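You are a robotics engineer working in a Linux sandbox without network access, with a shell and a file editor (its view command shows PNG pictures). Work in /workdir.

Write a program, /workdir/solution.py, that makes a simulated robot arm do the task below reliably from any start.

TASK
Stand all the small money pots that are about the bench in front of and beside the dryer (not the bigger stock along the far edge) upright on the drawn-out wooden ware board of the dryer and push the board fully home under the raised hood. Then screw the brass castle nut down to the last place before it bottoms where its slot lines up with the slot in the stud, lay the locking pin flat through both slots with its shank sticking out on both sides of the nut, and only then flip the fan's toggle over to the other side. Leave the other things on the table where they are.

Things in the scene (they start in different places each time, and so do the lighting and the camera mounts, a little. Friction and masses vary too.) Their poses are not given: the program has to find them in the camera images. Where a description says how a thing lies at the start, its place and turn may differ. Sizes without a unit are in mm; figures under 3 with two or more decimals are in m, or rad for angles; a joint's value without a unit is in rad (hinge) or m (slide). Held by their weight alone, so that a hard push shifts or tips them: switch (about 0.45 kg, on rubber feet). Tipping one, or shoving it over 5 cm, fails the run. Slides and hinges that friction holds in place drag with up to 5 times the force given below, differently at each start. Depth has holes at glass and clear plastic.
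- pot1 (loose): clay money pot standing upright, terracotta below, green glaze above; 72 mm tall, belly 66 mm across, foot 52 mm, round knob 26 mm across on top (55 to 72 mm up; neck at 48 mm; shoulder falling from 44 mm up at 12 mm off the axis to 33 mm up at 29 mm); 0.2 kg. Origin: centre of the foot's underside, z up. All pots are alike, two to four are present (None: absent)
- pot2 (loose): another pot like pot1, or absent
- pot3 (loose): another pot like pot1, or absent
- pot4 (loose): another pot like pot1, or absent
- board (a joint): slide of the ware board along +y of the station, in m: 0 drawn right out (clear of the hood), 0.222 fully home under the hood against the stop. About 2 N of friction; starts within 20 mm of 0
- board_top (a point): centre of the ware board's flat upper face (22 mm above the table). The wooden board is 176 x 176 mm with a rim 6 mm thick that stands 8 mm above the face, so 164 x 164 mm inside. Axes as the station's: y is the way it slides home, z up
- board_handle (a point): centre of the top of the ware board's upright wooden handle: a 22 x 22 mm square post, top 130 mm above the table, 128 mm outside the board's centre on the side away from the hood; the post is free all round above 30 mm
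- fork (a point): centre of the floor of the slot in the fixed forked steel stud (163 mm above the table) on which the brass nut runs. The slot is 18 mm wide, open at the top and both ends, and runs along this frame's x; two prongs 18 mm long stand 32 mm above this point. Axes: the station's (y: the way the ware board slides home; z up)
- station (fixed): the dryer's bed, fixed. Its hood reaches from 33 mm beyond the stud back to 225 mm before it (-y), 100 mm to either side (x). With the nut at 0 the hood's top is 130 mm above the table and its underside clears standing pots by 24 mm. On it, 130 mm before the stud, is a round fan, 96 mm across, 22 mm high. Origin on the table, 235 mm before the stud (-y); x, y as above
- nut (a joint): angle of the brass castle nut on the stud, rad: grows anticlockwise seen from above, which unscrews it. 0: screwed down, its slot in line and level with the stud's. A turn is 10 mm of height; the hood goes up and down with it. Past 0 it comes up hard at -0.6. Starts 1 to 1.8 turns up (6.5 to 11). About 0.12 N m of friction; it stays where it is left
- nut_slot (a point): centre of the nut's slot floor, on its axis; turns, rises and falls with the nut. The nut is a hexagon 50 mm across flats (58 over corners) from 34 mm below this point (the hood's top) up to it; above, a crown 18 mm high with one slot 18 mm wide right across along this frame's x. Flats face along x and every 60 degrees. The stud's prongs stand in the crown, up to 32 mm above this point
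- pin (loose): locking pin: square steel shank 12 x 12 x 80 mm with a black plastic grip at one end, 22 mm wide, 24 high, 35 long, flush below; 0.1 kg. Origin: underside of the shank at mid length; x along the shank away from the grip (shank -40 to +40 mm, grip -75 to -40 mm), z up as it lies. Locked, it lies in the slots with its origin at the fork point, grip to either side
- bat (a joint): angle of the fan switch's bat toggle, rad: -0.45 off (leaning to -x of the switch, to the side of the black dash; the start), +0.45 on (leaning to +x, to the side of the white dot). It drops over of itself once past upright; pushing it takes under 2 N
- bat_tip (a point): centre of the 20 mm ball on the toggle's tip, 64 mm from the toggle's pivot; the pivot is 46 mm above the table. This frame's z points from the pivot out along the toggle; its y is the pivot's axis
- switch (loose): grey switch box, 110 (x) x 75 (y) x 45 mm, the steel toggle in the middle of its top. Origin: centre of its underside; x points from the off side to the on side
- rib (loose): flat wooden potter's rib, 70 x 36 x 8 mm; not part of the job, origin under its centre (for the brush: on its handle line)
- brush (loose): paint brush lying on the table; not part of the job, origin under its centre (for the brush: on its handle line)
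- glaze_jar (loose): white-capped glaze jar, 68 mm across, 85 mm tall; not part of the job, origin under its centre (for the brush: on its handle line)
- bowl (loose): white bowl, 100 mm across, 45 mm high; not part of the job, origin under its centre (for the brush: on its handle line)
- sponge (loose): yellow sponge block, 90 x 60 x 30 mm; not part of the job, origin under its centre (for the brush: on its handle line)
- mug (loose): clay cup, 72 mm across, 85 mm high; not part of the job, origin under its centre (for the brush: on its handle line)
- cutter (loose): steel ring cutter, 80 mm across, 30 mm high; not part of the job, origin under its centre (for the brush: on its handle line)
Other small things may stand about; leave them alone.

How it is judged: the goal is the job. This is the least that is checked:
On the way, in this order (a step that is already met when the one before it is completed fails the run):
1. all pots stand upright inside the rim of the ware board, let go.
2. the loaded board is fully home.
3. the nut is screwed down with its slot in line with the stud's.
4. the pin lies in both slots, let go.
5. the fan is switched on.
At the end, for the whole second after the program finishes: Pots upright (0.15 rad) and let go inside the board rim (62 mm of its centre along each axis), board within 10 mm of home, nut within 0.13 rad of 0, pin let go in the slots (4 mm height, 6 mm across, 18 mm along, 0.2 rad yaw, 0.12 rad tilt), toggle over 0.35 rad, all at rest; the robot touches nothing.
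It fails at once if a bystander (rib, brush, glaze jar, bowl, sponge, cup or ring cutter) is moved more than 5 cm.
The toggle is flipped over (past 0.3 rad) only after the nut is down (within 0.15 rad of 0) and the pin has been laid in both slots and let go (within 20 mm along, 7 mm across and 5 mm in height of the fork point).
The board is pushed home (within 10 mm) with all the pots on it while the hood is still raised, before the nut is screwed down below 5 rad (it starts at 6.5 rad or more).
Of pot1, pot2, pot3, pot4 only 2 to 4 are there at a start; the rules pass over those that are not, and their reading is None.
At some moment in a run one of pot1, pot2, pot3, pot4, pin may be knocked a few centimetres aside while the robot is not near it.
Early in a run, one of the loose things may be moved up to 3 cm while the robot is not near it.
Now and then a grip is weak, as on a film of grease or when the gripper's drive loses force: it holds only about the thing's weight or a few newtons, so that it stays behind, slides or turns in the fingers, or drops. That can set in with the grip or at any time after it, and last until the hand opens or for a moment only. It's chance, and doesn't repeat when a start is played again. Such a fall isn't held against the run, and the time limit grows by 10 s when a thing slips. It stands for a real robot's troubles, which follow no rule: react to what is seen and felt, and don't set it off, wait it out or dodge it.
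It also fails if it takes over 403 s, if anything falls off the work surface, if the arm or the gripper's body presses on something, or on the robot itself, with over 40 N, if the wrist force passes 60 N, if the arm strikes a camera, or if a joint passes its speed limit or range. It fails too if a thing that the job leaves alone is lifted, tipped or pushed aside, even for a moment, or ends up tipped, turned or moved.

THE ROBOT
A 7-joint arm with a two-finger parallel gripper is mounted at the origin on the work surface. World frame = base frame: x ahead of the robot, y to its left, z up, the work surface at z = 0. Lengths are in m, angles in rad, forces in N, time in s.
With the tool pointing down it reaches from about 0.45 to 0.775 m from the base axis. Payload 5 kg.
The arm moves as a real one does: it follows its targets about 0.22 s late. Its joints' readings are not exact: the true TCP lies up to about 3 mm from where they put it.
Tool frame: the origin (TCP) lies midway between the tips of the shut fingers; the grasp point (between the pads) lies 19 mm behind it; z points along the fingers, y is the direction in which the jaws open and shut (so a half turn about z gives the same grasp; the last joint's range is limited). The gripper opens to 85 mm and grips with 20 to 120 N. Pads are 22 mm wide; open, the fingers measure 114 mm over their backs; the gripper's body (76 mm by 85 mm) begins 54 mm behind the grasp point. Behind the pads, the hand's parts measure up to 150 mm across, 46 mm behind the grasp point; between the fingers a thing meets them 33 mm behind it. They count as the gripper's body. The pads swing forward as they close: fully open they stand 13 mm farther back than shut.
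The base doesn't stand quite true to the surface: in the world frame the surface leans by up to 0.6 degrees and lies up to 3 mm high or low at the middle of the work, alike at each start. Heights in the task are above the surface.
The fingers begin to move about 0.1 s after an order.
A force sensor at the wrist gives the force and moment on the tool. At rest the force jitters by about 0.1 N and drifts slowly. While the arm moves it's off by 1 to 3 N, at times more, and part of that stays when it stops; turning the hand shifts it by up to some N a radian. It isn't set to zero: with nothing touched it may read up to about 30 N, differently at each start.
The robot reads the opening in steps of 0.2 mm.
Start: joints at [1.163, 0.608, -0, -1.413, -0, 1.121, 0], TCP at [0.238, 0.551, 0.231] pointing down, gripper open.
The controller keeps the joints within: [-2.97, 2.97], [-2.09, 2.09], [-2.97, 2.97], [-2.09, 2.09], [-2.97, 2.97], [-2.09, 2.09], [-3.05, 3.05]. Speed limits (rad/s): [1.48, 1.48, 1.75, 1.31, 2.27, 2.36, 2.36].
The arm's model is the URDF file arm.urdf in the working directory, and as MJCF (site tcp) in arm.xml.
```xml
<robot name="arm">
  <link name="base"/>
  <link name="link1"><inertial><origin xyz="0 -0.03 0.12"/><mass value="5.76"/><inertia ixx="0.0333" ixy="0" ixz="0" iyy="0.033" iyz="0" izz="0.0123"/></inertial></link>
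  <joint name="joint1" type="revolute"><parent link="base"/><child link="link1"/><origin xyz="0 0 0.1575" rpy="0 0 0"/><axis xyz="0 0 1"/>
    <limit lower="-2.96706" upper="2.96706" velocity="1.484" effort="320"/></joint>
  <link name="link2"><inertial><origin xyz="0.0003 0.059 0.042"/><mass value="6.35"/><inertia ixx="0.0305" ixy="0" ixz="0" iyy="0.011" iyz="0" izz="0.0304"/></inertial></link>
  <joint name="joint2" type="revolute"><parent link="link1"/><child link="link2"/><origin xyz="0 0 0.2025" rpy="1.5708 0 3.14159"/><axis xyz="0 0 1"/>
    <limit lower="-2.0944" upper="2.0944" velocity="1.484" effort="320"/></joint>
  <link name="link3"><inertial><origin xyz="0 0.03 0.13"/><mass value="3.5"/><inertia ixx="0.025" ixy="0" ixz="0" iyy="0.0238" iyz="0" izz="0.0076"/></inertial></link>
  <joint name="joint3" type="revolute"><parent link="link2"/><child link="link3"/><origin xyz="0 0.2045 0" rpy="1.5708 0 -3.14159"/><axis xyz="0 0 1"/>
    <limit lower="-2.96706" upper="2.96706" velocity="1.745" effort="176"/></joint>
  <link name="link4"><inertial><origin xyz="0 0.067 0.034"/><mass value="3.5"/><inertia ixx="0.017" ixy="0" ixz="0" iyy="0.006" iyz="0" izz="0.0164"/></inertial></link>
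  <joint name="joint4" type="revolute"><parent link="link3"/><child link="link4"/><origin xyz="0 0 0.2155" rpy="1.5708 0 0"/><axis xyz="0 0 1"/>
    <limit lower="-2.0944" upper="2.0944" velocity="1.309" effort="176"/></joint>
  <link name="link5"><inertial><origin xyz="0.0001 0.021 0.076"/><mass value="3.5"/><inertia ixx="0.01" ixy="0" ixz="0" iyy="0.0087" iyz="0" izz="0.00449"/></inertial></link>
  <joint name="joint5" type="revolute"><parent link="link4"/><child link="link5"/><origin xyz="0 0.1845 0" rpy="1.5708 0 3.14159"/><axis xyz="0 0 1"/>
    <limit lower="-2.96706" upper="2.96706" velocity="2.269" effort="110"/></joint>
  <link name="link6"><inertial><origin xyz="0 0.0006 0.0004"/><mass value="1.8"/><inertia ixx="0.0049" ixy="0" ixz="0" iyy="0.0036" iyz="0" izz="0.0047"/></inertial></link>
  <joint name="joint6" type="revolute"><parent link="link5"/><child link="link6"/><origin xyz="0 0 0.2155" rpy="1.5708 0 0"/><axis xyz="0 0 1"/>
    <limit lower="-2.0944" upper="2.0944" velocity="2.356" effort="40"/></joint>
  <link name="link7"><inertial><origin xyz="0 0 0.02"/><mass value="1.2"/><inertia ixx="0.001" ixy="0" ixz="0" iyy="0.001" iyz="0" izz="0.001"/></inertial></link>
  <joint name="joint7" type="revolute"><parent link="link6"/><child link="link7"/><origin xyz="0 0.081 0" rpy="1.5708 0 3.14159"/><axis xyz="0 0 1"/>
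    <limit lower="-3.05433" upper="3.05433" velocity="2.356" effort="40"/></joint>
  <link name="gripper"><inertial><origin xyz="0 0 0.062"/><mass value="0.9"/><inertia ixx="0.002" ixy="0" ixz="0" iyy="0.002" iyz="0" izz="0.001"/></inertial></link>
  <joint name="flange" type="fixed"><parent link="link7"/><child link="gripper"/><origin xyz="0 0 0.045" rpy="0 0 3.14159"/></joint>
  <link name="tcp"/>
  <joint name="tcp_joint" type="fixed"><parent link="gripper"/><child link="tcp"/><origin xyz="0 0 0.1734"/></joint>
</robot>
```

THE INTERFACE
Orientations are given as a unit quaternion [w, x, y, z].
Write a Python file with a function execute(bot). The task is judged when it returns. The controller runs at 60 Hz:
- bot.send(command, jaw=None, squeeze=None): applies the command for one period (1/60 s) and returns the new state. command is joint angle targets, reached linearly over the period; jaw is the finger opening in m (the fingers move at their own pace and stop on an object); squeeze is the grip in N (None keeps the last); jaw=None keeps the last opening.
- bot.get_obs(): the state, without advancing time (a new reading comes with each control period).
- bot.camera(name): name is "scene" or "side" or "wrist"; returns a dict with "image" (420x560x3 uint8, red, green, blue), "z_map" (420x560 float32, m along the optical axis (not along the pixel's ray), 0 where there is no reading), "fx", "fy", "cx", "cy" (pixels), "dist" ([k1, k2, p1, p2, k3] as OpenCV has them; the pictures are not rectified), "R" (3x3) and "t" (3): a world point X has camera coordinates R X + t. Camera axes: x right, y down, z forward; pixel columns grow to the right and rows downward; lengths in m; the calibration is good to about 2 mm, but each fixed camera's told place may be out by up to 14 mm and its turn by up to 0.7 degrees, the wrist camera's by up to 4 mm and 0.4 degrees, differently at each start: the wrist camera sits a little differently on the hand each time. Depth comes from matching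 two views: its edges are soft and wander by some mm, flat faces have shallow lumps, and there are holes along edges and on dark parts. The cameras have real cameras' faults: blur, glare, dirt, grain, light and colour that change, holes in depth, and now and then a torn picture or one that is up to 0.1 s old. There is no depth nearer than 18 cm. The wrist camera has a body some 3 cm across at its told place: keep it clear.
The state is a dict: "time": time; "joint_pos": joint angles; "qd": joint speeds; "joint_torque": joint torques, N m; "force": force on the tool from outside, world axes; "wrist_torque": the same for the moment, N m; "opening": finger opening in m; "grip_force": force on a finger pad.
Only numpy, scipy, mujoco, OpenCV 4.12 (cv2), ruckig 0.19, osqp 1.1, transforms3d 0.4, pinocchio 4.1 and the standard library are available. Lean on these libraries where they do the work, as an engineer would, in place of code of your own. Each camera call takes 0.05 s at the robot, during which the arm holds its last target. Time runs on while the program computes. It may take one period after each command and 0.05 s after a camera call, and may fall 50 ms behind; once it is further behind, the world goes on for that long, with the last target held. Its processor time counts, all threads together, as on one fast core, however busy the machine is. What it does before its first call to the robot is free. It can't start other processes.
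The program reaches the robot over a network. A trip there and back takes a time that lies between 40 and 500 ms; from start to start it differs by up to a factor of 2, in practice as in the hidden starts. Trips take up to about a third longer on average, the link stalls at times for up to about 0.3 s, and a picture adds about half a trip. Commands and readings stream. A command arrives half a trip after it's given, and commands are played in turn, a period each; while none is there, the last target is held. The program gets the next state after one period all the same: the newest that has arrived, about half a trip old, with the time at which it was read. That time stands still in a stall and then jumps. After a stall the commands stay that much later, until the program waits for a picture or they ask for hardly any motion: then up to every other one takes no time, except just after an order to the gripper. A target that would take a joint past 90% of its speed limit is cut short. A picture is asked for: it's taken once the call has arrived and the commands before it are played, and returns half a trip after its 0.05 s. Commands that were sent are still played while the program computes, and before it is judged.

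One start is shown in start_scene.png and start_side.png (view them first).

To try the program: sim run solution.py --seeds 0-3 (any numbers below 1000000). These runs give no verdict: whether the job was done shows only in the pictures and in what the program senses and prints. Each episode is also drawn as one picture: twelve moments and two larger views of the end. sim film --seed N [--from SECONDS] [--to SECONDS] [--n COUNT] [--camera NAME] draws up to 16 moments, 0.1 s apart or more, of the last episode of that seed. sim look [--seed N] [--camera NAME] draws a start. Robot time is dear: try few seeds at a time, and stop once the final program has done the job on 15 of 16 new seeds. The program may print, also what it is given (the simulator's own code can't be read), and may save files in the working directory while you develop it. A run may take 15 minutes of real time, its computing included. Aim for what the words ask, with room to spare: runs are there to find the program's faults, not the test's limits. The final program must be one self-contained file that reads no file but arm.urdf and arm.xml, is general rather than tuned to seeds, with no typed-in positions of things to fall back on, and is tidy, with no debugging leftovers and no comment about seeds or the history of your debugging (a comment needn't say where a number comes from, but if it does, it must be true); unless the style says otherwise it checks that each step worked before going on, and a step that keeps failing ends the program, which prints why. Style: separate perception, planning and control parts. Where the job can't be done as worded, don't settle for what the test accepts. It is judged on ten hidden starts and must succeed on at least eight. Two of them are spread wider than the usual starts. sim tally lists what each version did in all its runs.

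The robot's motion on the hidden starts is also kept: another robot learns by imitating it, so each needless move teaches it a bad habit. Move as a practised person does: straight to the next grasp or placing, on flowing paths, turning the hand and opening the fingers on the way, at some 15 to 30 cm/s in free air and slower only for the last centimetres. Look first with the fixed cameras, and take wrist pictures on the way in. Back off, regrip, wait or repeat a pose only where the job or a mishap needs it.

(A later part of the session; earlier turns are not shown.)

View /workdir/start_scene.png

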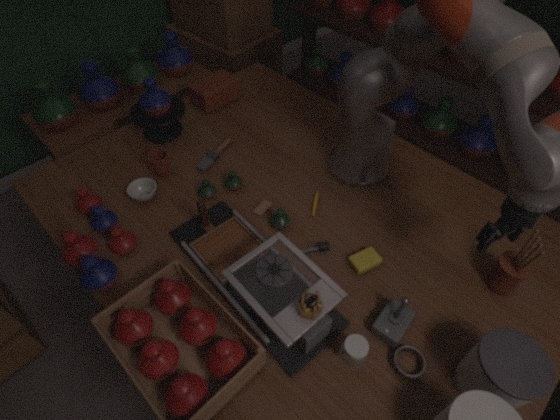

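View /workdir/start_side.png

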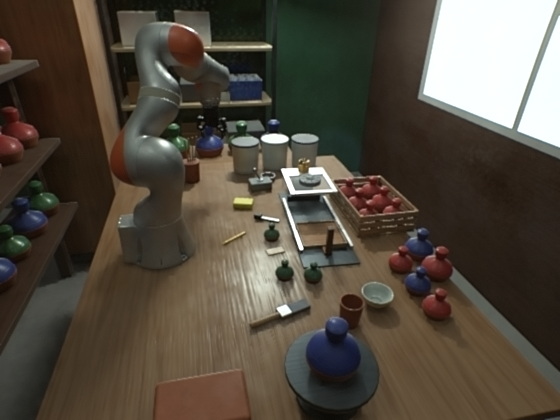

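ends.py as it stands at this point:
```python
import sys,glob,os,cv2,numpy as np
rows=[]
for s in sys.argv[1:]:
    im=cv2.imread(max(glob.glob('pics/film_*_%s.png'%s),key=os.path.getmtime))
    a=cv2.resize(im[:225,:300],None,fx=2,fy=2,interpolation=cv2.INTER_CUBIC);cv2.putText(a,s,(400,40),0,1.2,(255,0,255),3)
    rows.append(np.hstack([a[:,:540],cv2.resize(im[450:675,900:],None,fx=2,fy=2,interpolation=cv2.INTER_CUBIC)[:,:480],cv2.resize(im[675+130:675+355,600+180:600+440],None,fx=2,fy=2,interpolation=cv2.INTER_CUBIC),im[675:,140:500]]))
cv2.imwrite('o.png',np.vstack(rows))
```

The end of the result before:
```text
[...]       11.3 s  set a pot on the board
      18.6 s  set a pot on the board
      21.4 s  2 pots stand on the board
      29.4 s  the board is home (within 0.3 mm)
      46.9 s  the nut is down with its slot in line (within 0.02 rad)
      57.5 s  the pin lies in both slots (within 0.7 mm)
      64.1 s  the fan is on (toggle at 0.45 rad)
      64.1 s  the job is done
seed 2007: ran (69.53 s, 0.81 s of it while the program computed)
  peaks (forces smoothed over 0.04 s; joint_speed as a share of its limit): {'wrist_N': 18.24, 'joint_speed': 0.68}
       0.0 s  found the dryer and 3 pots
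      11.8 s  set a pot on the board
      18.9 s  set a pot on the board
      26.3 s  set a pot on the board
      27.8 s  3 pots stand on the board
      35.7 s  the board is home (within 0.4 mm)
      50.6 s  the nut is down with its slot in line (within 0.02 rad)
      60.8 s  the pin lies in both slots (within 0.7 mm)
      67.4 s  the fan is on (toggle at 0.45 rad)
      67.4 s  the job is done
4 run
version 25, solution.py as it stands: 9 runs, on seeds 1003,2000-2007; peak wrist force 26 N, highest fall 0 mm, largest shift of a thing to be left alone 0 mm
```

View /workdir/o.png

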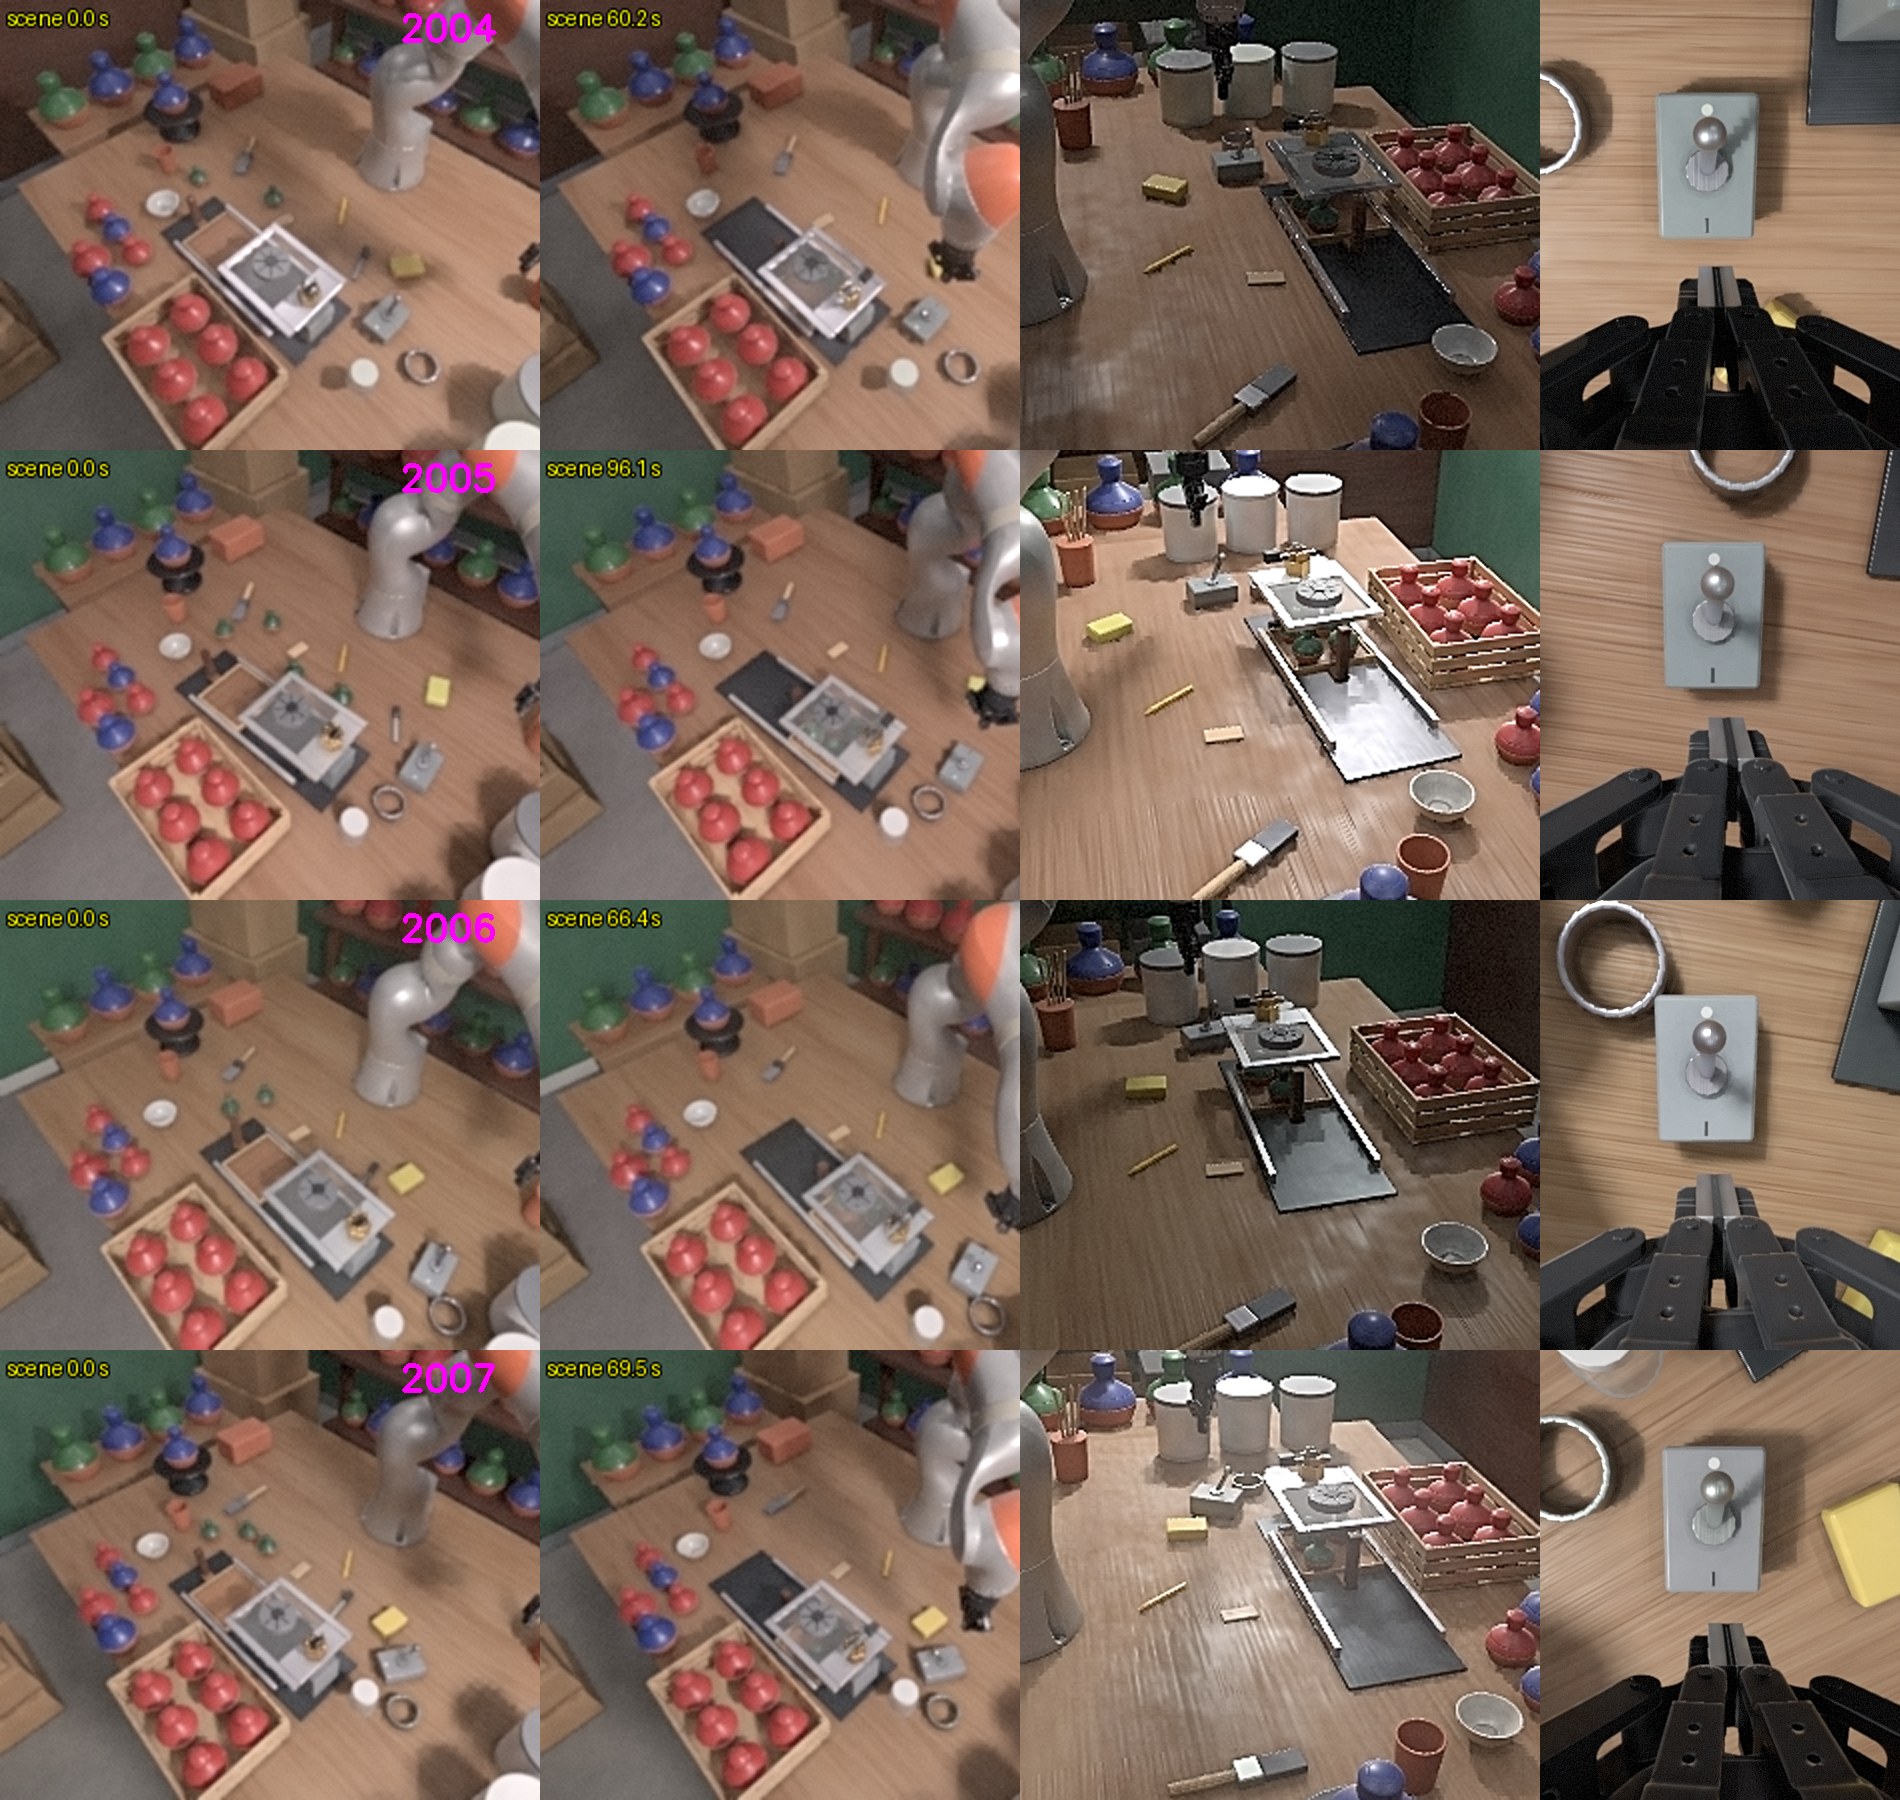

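```bash
cd /workdir && sim film --seed 2005 --from 5 --to 50 --n 16 --camera wrist;  sim run solution.py --seeds 2008-2011 | grep -v 'drawn, picture\|  printed:'; sim tally | tail -1; python3 ends.py 2008 2009 2010 2011
```

View /workdir/pics/part_17_2005.png

View /workdir/o.png

```text
picture: /workdir/pics/part_17_2005.png
seed 2008: ran (74.51 s, 0.71 s of it while the program computed)
  peaks (forces smoothed over 0.04 s; joint_speed as a share of its limit): {'wrist_N': 19.8, 'joint_speed': 0.68}
       0.0 s  found the dryer and 2 pots
      11.7 s  set a pot on the board
      17.3 s  the pot slipped from the fingers
      24.0 s  set a pot on the board
      25.5 s  2 pots stand on the board
      34.0 s  the board is home (within 1.2 mm)
      55.6 s  the nut is down with its slot in line (within 0.02 rad)
      65.8 s  the pin lies in both slots (within 0.7 mm)
      72.2 s  the fan is on (toggle at 0.45 rad)
      72.2 s  the job is done
seed 2009: ran (78.93 s, 1.57 s of it while the program computed)
  peaks (forces smoothed over 0.04 s; joint_speed as a share of its limit): {'wrist_N': 20.09, 'joint_speed': 0.68}
       0.0 s  found the dryer and 4 pots
      11.2 s  set a pot on the board
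      18.8 s  set a pot on the board
      25.8 s  set a pot on the board
      32.8 s  set a pot on the board
      34.3 s  4 pots stand on the board
      41.4 s  the board is home (within 0.6 mm)
      60.9 s  the nut is down with its slot in line (within 0.04 rad)
      70.8 s  the pin lies in both slots (within 1.3 mm)
      77.1 s  the fan is on (toggle at 0.45 rad)
      77.1 s  the job is done
seed 2010: ran (65.85 s, 0.62 s of it while the program computed)
  peaks (forces smoothed over 0.04 s; joint_speed as a share of its limit): {'wrist_N': 24.28, 'joint_speed': 0.68}
       0.0 s  found the dryer and 2 pots
       9.7 s  the pot slipped from the fingers
      16.1 s  set a pot on the board
      24.0 s  set a pot on the board
      25.5 s  2 pots stand on the board
      33.4 s  the board is home (within 0.7 mm)
      47.7 s  the nut is down with its slot in line (within 0.03 rad)
      57.7 s  the pin lies in both slots (within 0.8 mm)
      63.9 s  the fan is on (toggle at 0.45 rad)
      63.9 s  the job is done
seed 2011: ran (70.64 s, 0.8 s of it while the program computed)
  peaks (forces smoothed over 0.04 s; joint_speed as a share of its limit): {'wrist_N': 18.72, 'joint_speed': 0.68}
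       0.0 s  found the dryer and 3 pots
      11.9 s  set a pot on the board
      19.2 s  set a pot on the board
      26.1 s  set a pot on the board
      27.6 s  3 pots stand on the board
      35.1 s  the board is home (within 0.1 mm)
      51.8 s  the nut is down with its slot in line (within 0.01 rad)
      61.8 s  the pin lies in both slots (within 1.3 mm)
      68.5 s  the fan is on (toggle at 0.46 rad)
      68.5 s  the job is done
4 run
version 25, solution.py as it stands: 13 runs, on seeds 1003,2000-2011; peak wrist force 26 N, highest fall 0 mm, largest shift of a thing to be left alone 0 mm
```

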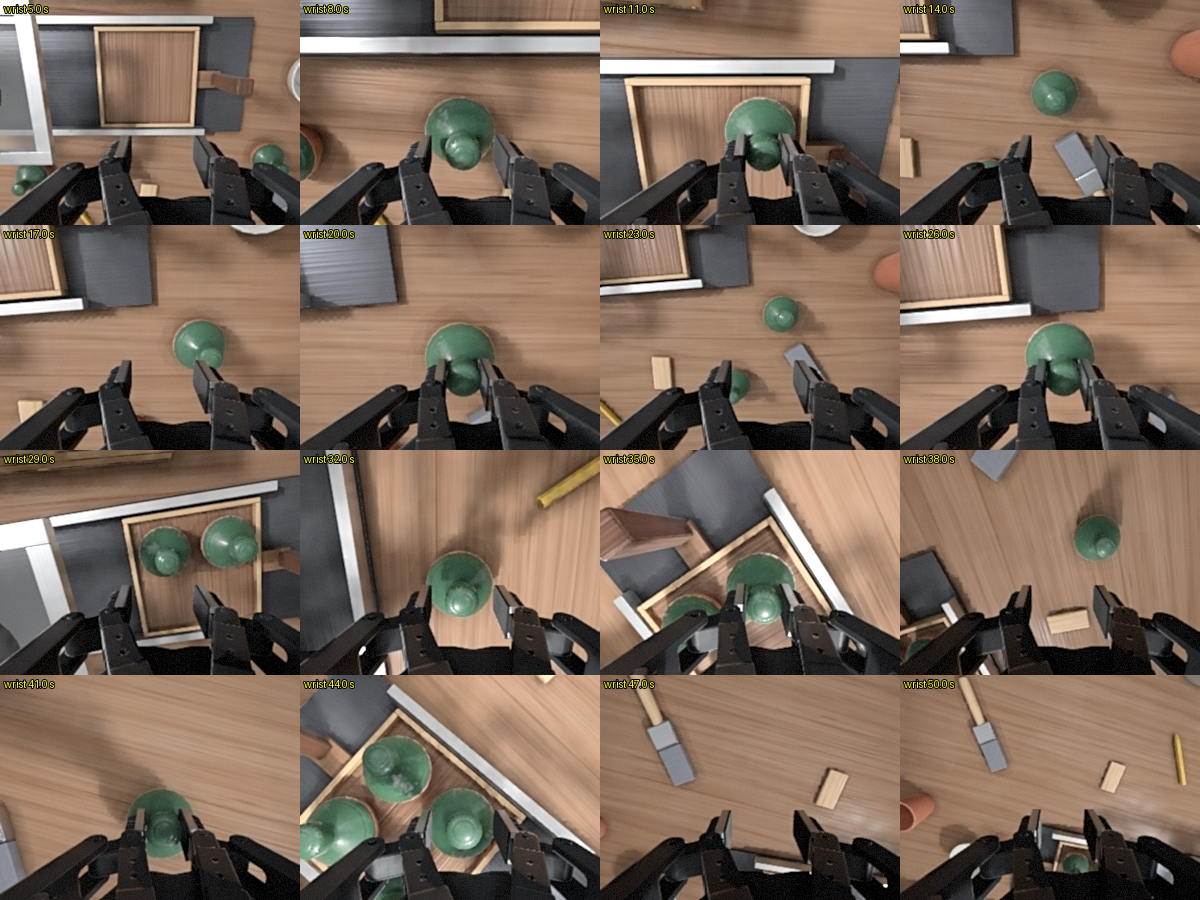

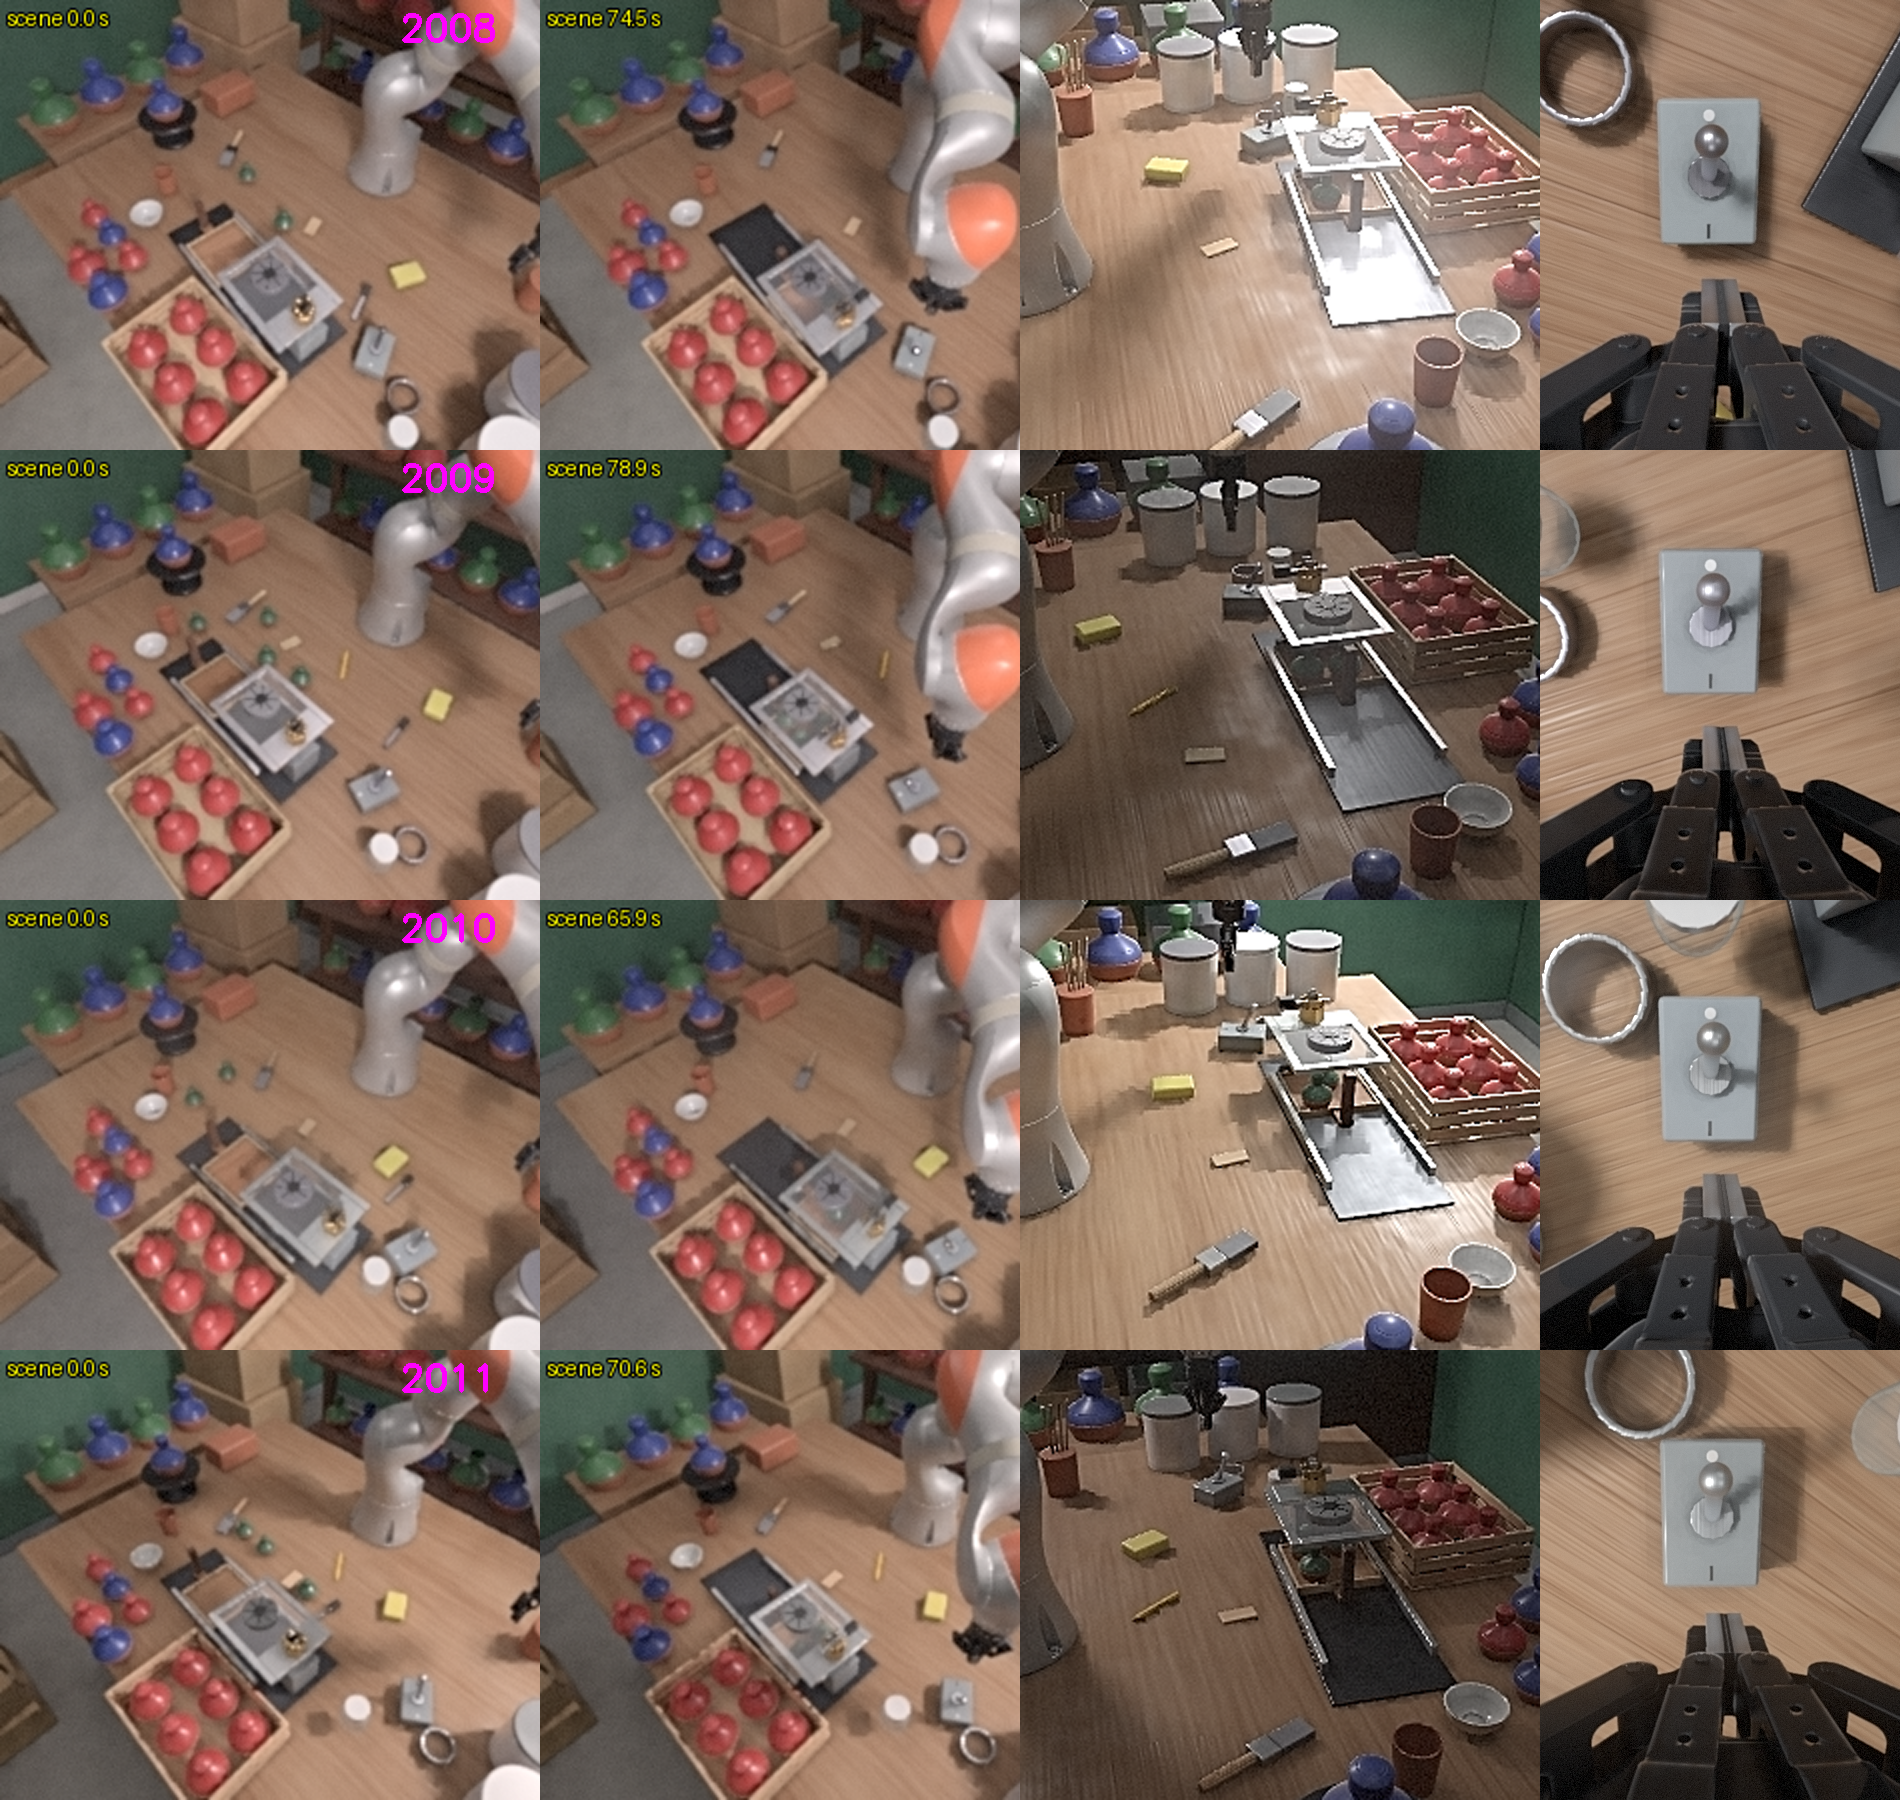

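```bash
cd /workdir && sim run solution.py --seeds 2012-2015 | grep -v 'drawn, picture\|  printed:'; sim tally | tail -1; python3 ends.py 2012 2013 2014 2015; md5sum solution.py
```

View /workdir/o.png

```text
seed 2012: ran (83.38 s, 1.54 s of it while the program computed)
  peaks (forces smoothed over 0.04 s; joint_speed as a share of its limit): {'wrist_N': 19.78, 'joint_speed': 0.68}
       0.0 s  found the dryer and 4 pots
      11.0 s  set a pot on the board
      18.2 s  set a pot on the board
      25.6 s  set a pot on the board
      33.1 s  set a pot on the board
      34.7 s  4 pots stand on the board
      41.5 s  the board is home (within 0.3 mm)
      59.9 s  the nut is down with its slot in line (within 0.02 rad)
      63.7 s  the pin's grip is hemmed in: moving the pin by its shank
      75.0 s  the pin lies in both slots (within 0.6 mm)
      81.4 s  the fan is on (toggle at 0.46 rad)
      81.4 s  the job is done
seed 2013: ran (84.71 s, 1.9 s of it while the program computed)
  peaks (forces smoothed over 0.04 s; joint_speed as a share of its limit): {'wrist_N': 23.21, 'joint_speed': 0.68}
       0.0 s  found the dryer and 4 pots
      11.7 s  set a pot on the board
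      16.9 s  the pot slipped from the fingers
      23.4 s  set a pot on the board
      30.9 s  set a pot on the board
      38.2 s  set a pot on the board
      39.8 s  4 pots stand on the board
      47.0 s  the board is home (within 0.7 mm)
      66.7 s  the nut is down with its slot in line (within 0.02 rad)
      76.5 s  the pin lies in both slots (within 2.8 mm)
      82.8 s  the fan is on (toggle at 0.45 rad)
      82.8 s  the job is done
seed 2014: ran (75.68 s, 1.37 s of it while the program computed)
  peaks (forces smoothed over 0.04 s; joint_speed as a share of its limit): {'wrist_N': 24.58, 'joint_speed': 0.68}
       0.0 s  found the dryer and 4 pots
      11.2 s  set a pot on the board
      18.4 s  set a pot on the board
      26.0 s  set a pot on the board
      33.5 s  set a pot on the board
      35.1 s  4 pots stand on the board
      42.4 s  the board is home (within 0.7 mm)
      57.8 s  the nut is down with its slot in line (within 0.01 rad)
      67.5 s  the pin lies in both slots (within 0.8 mm)
      73.7 s  the fan is on (toggle at 0.44 rad)
      73.7 s  the job is done
seed 2015: ran (69.93 s, 0.97 s of it while the program computed)
  peaks (forces smoothed over 0.04 s; joint_speed as a share of its limit): {'wrist_N': 26.98, 'joint_speed': 0.68}
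       0.0 s  found the dryer and 2 pots
      11.3 s  set a pot on the board
      16.6 s  the pot slipped from the fingers
      23.5 s  set a pot on the board
      25.1 s  2 pots stand on the board
      32.9 s  the board is home (within 0.6 mm)
      52.3 s  the nut is down with its slot in line (within 0.00 rad)
      61.9 s  the pin lies in both slots (within 1.7 mm)
      68.0 s  the fan is on (toggle at 0.45 rad)
      68.0 s  the job is done
4 run
version 25, solution.py as it stands: 17 runs, on seeds 1003,2000-2015; peak wrist force 27 N, highest fall 1 mm, largest shift of a thing to be left alone 0 mm
33eee80f6f6bb6ad3eb19b085f5a9b93  solution.py
```

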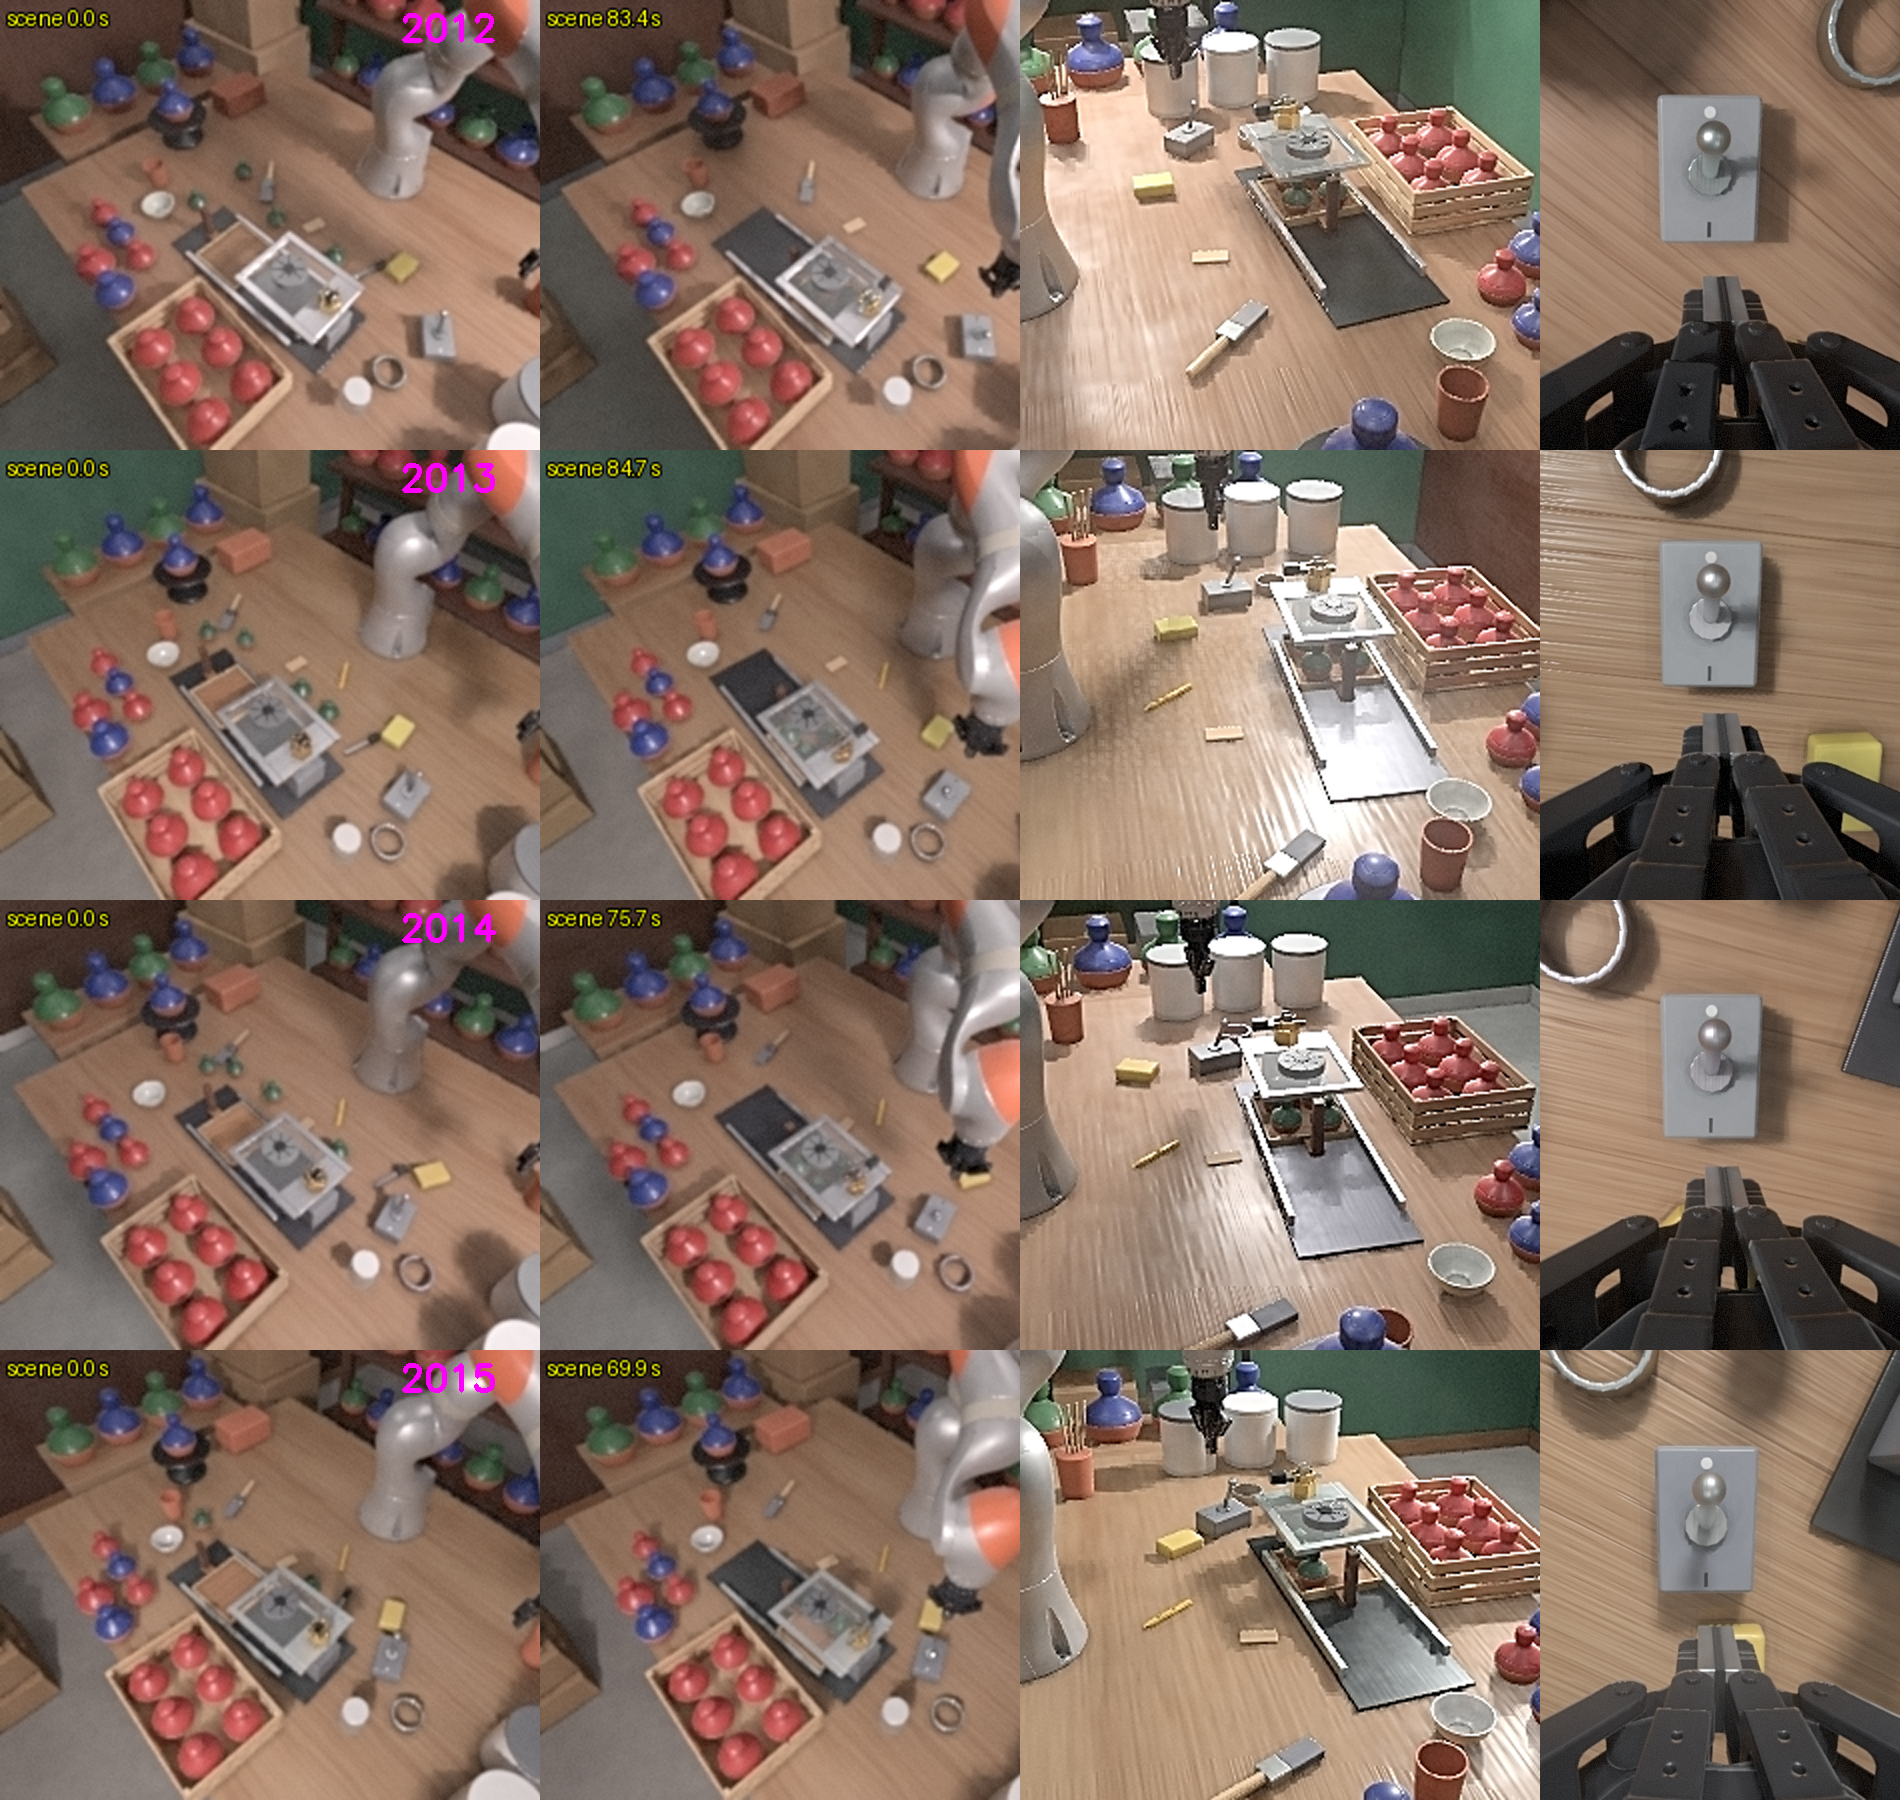

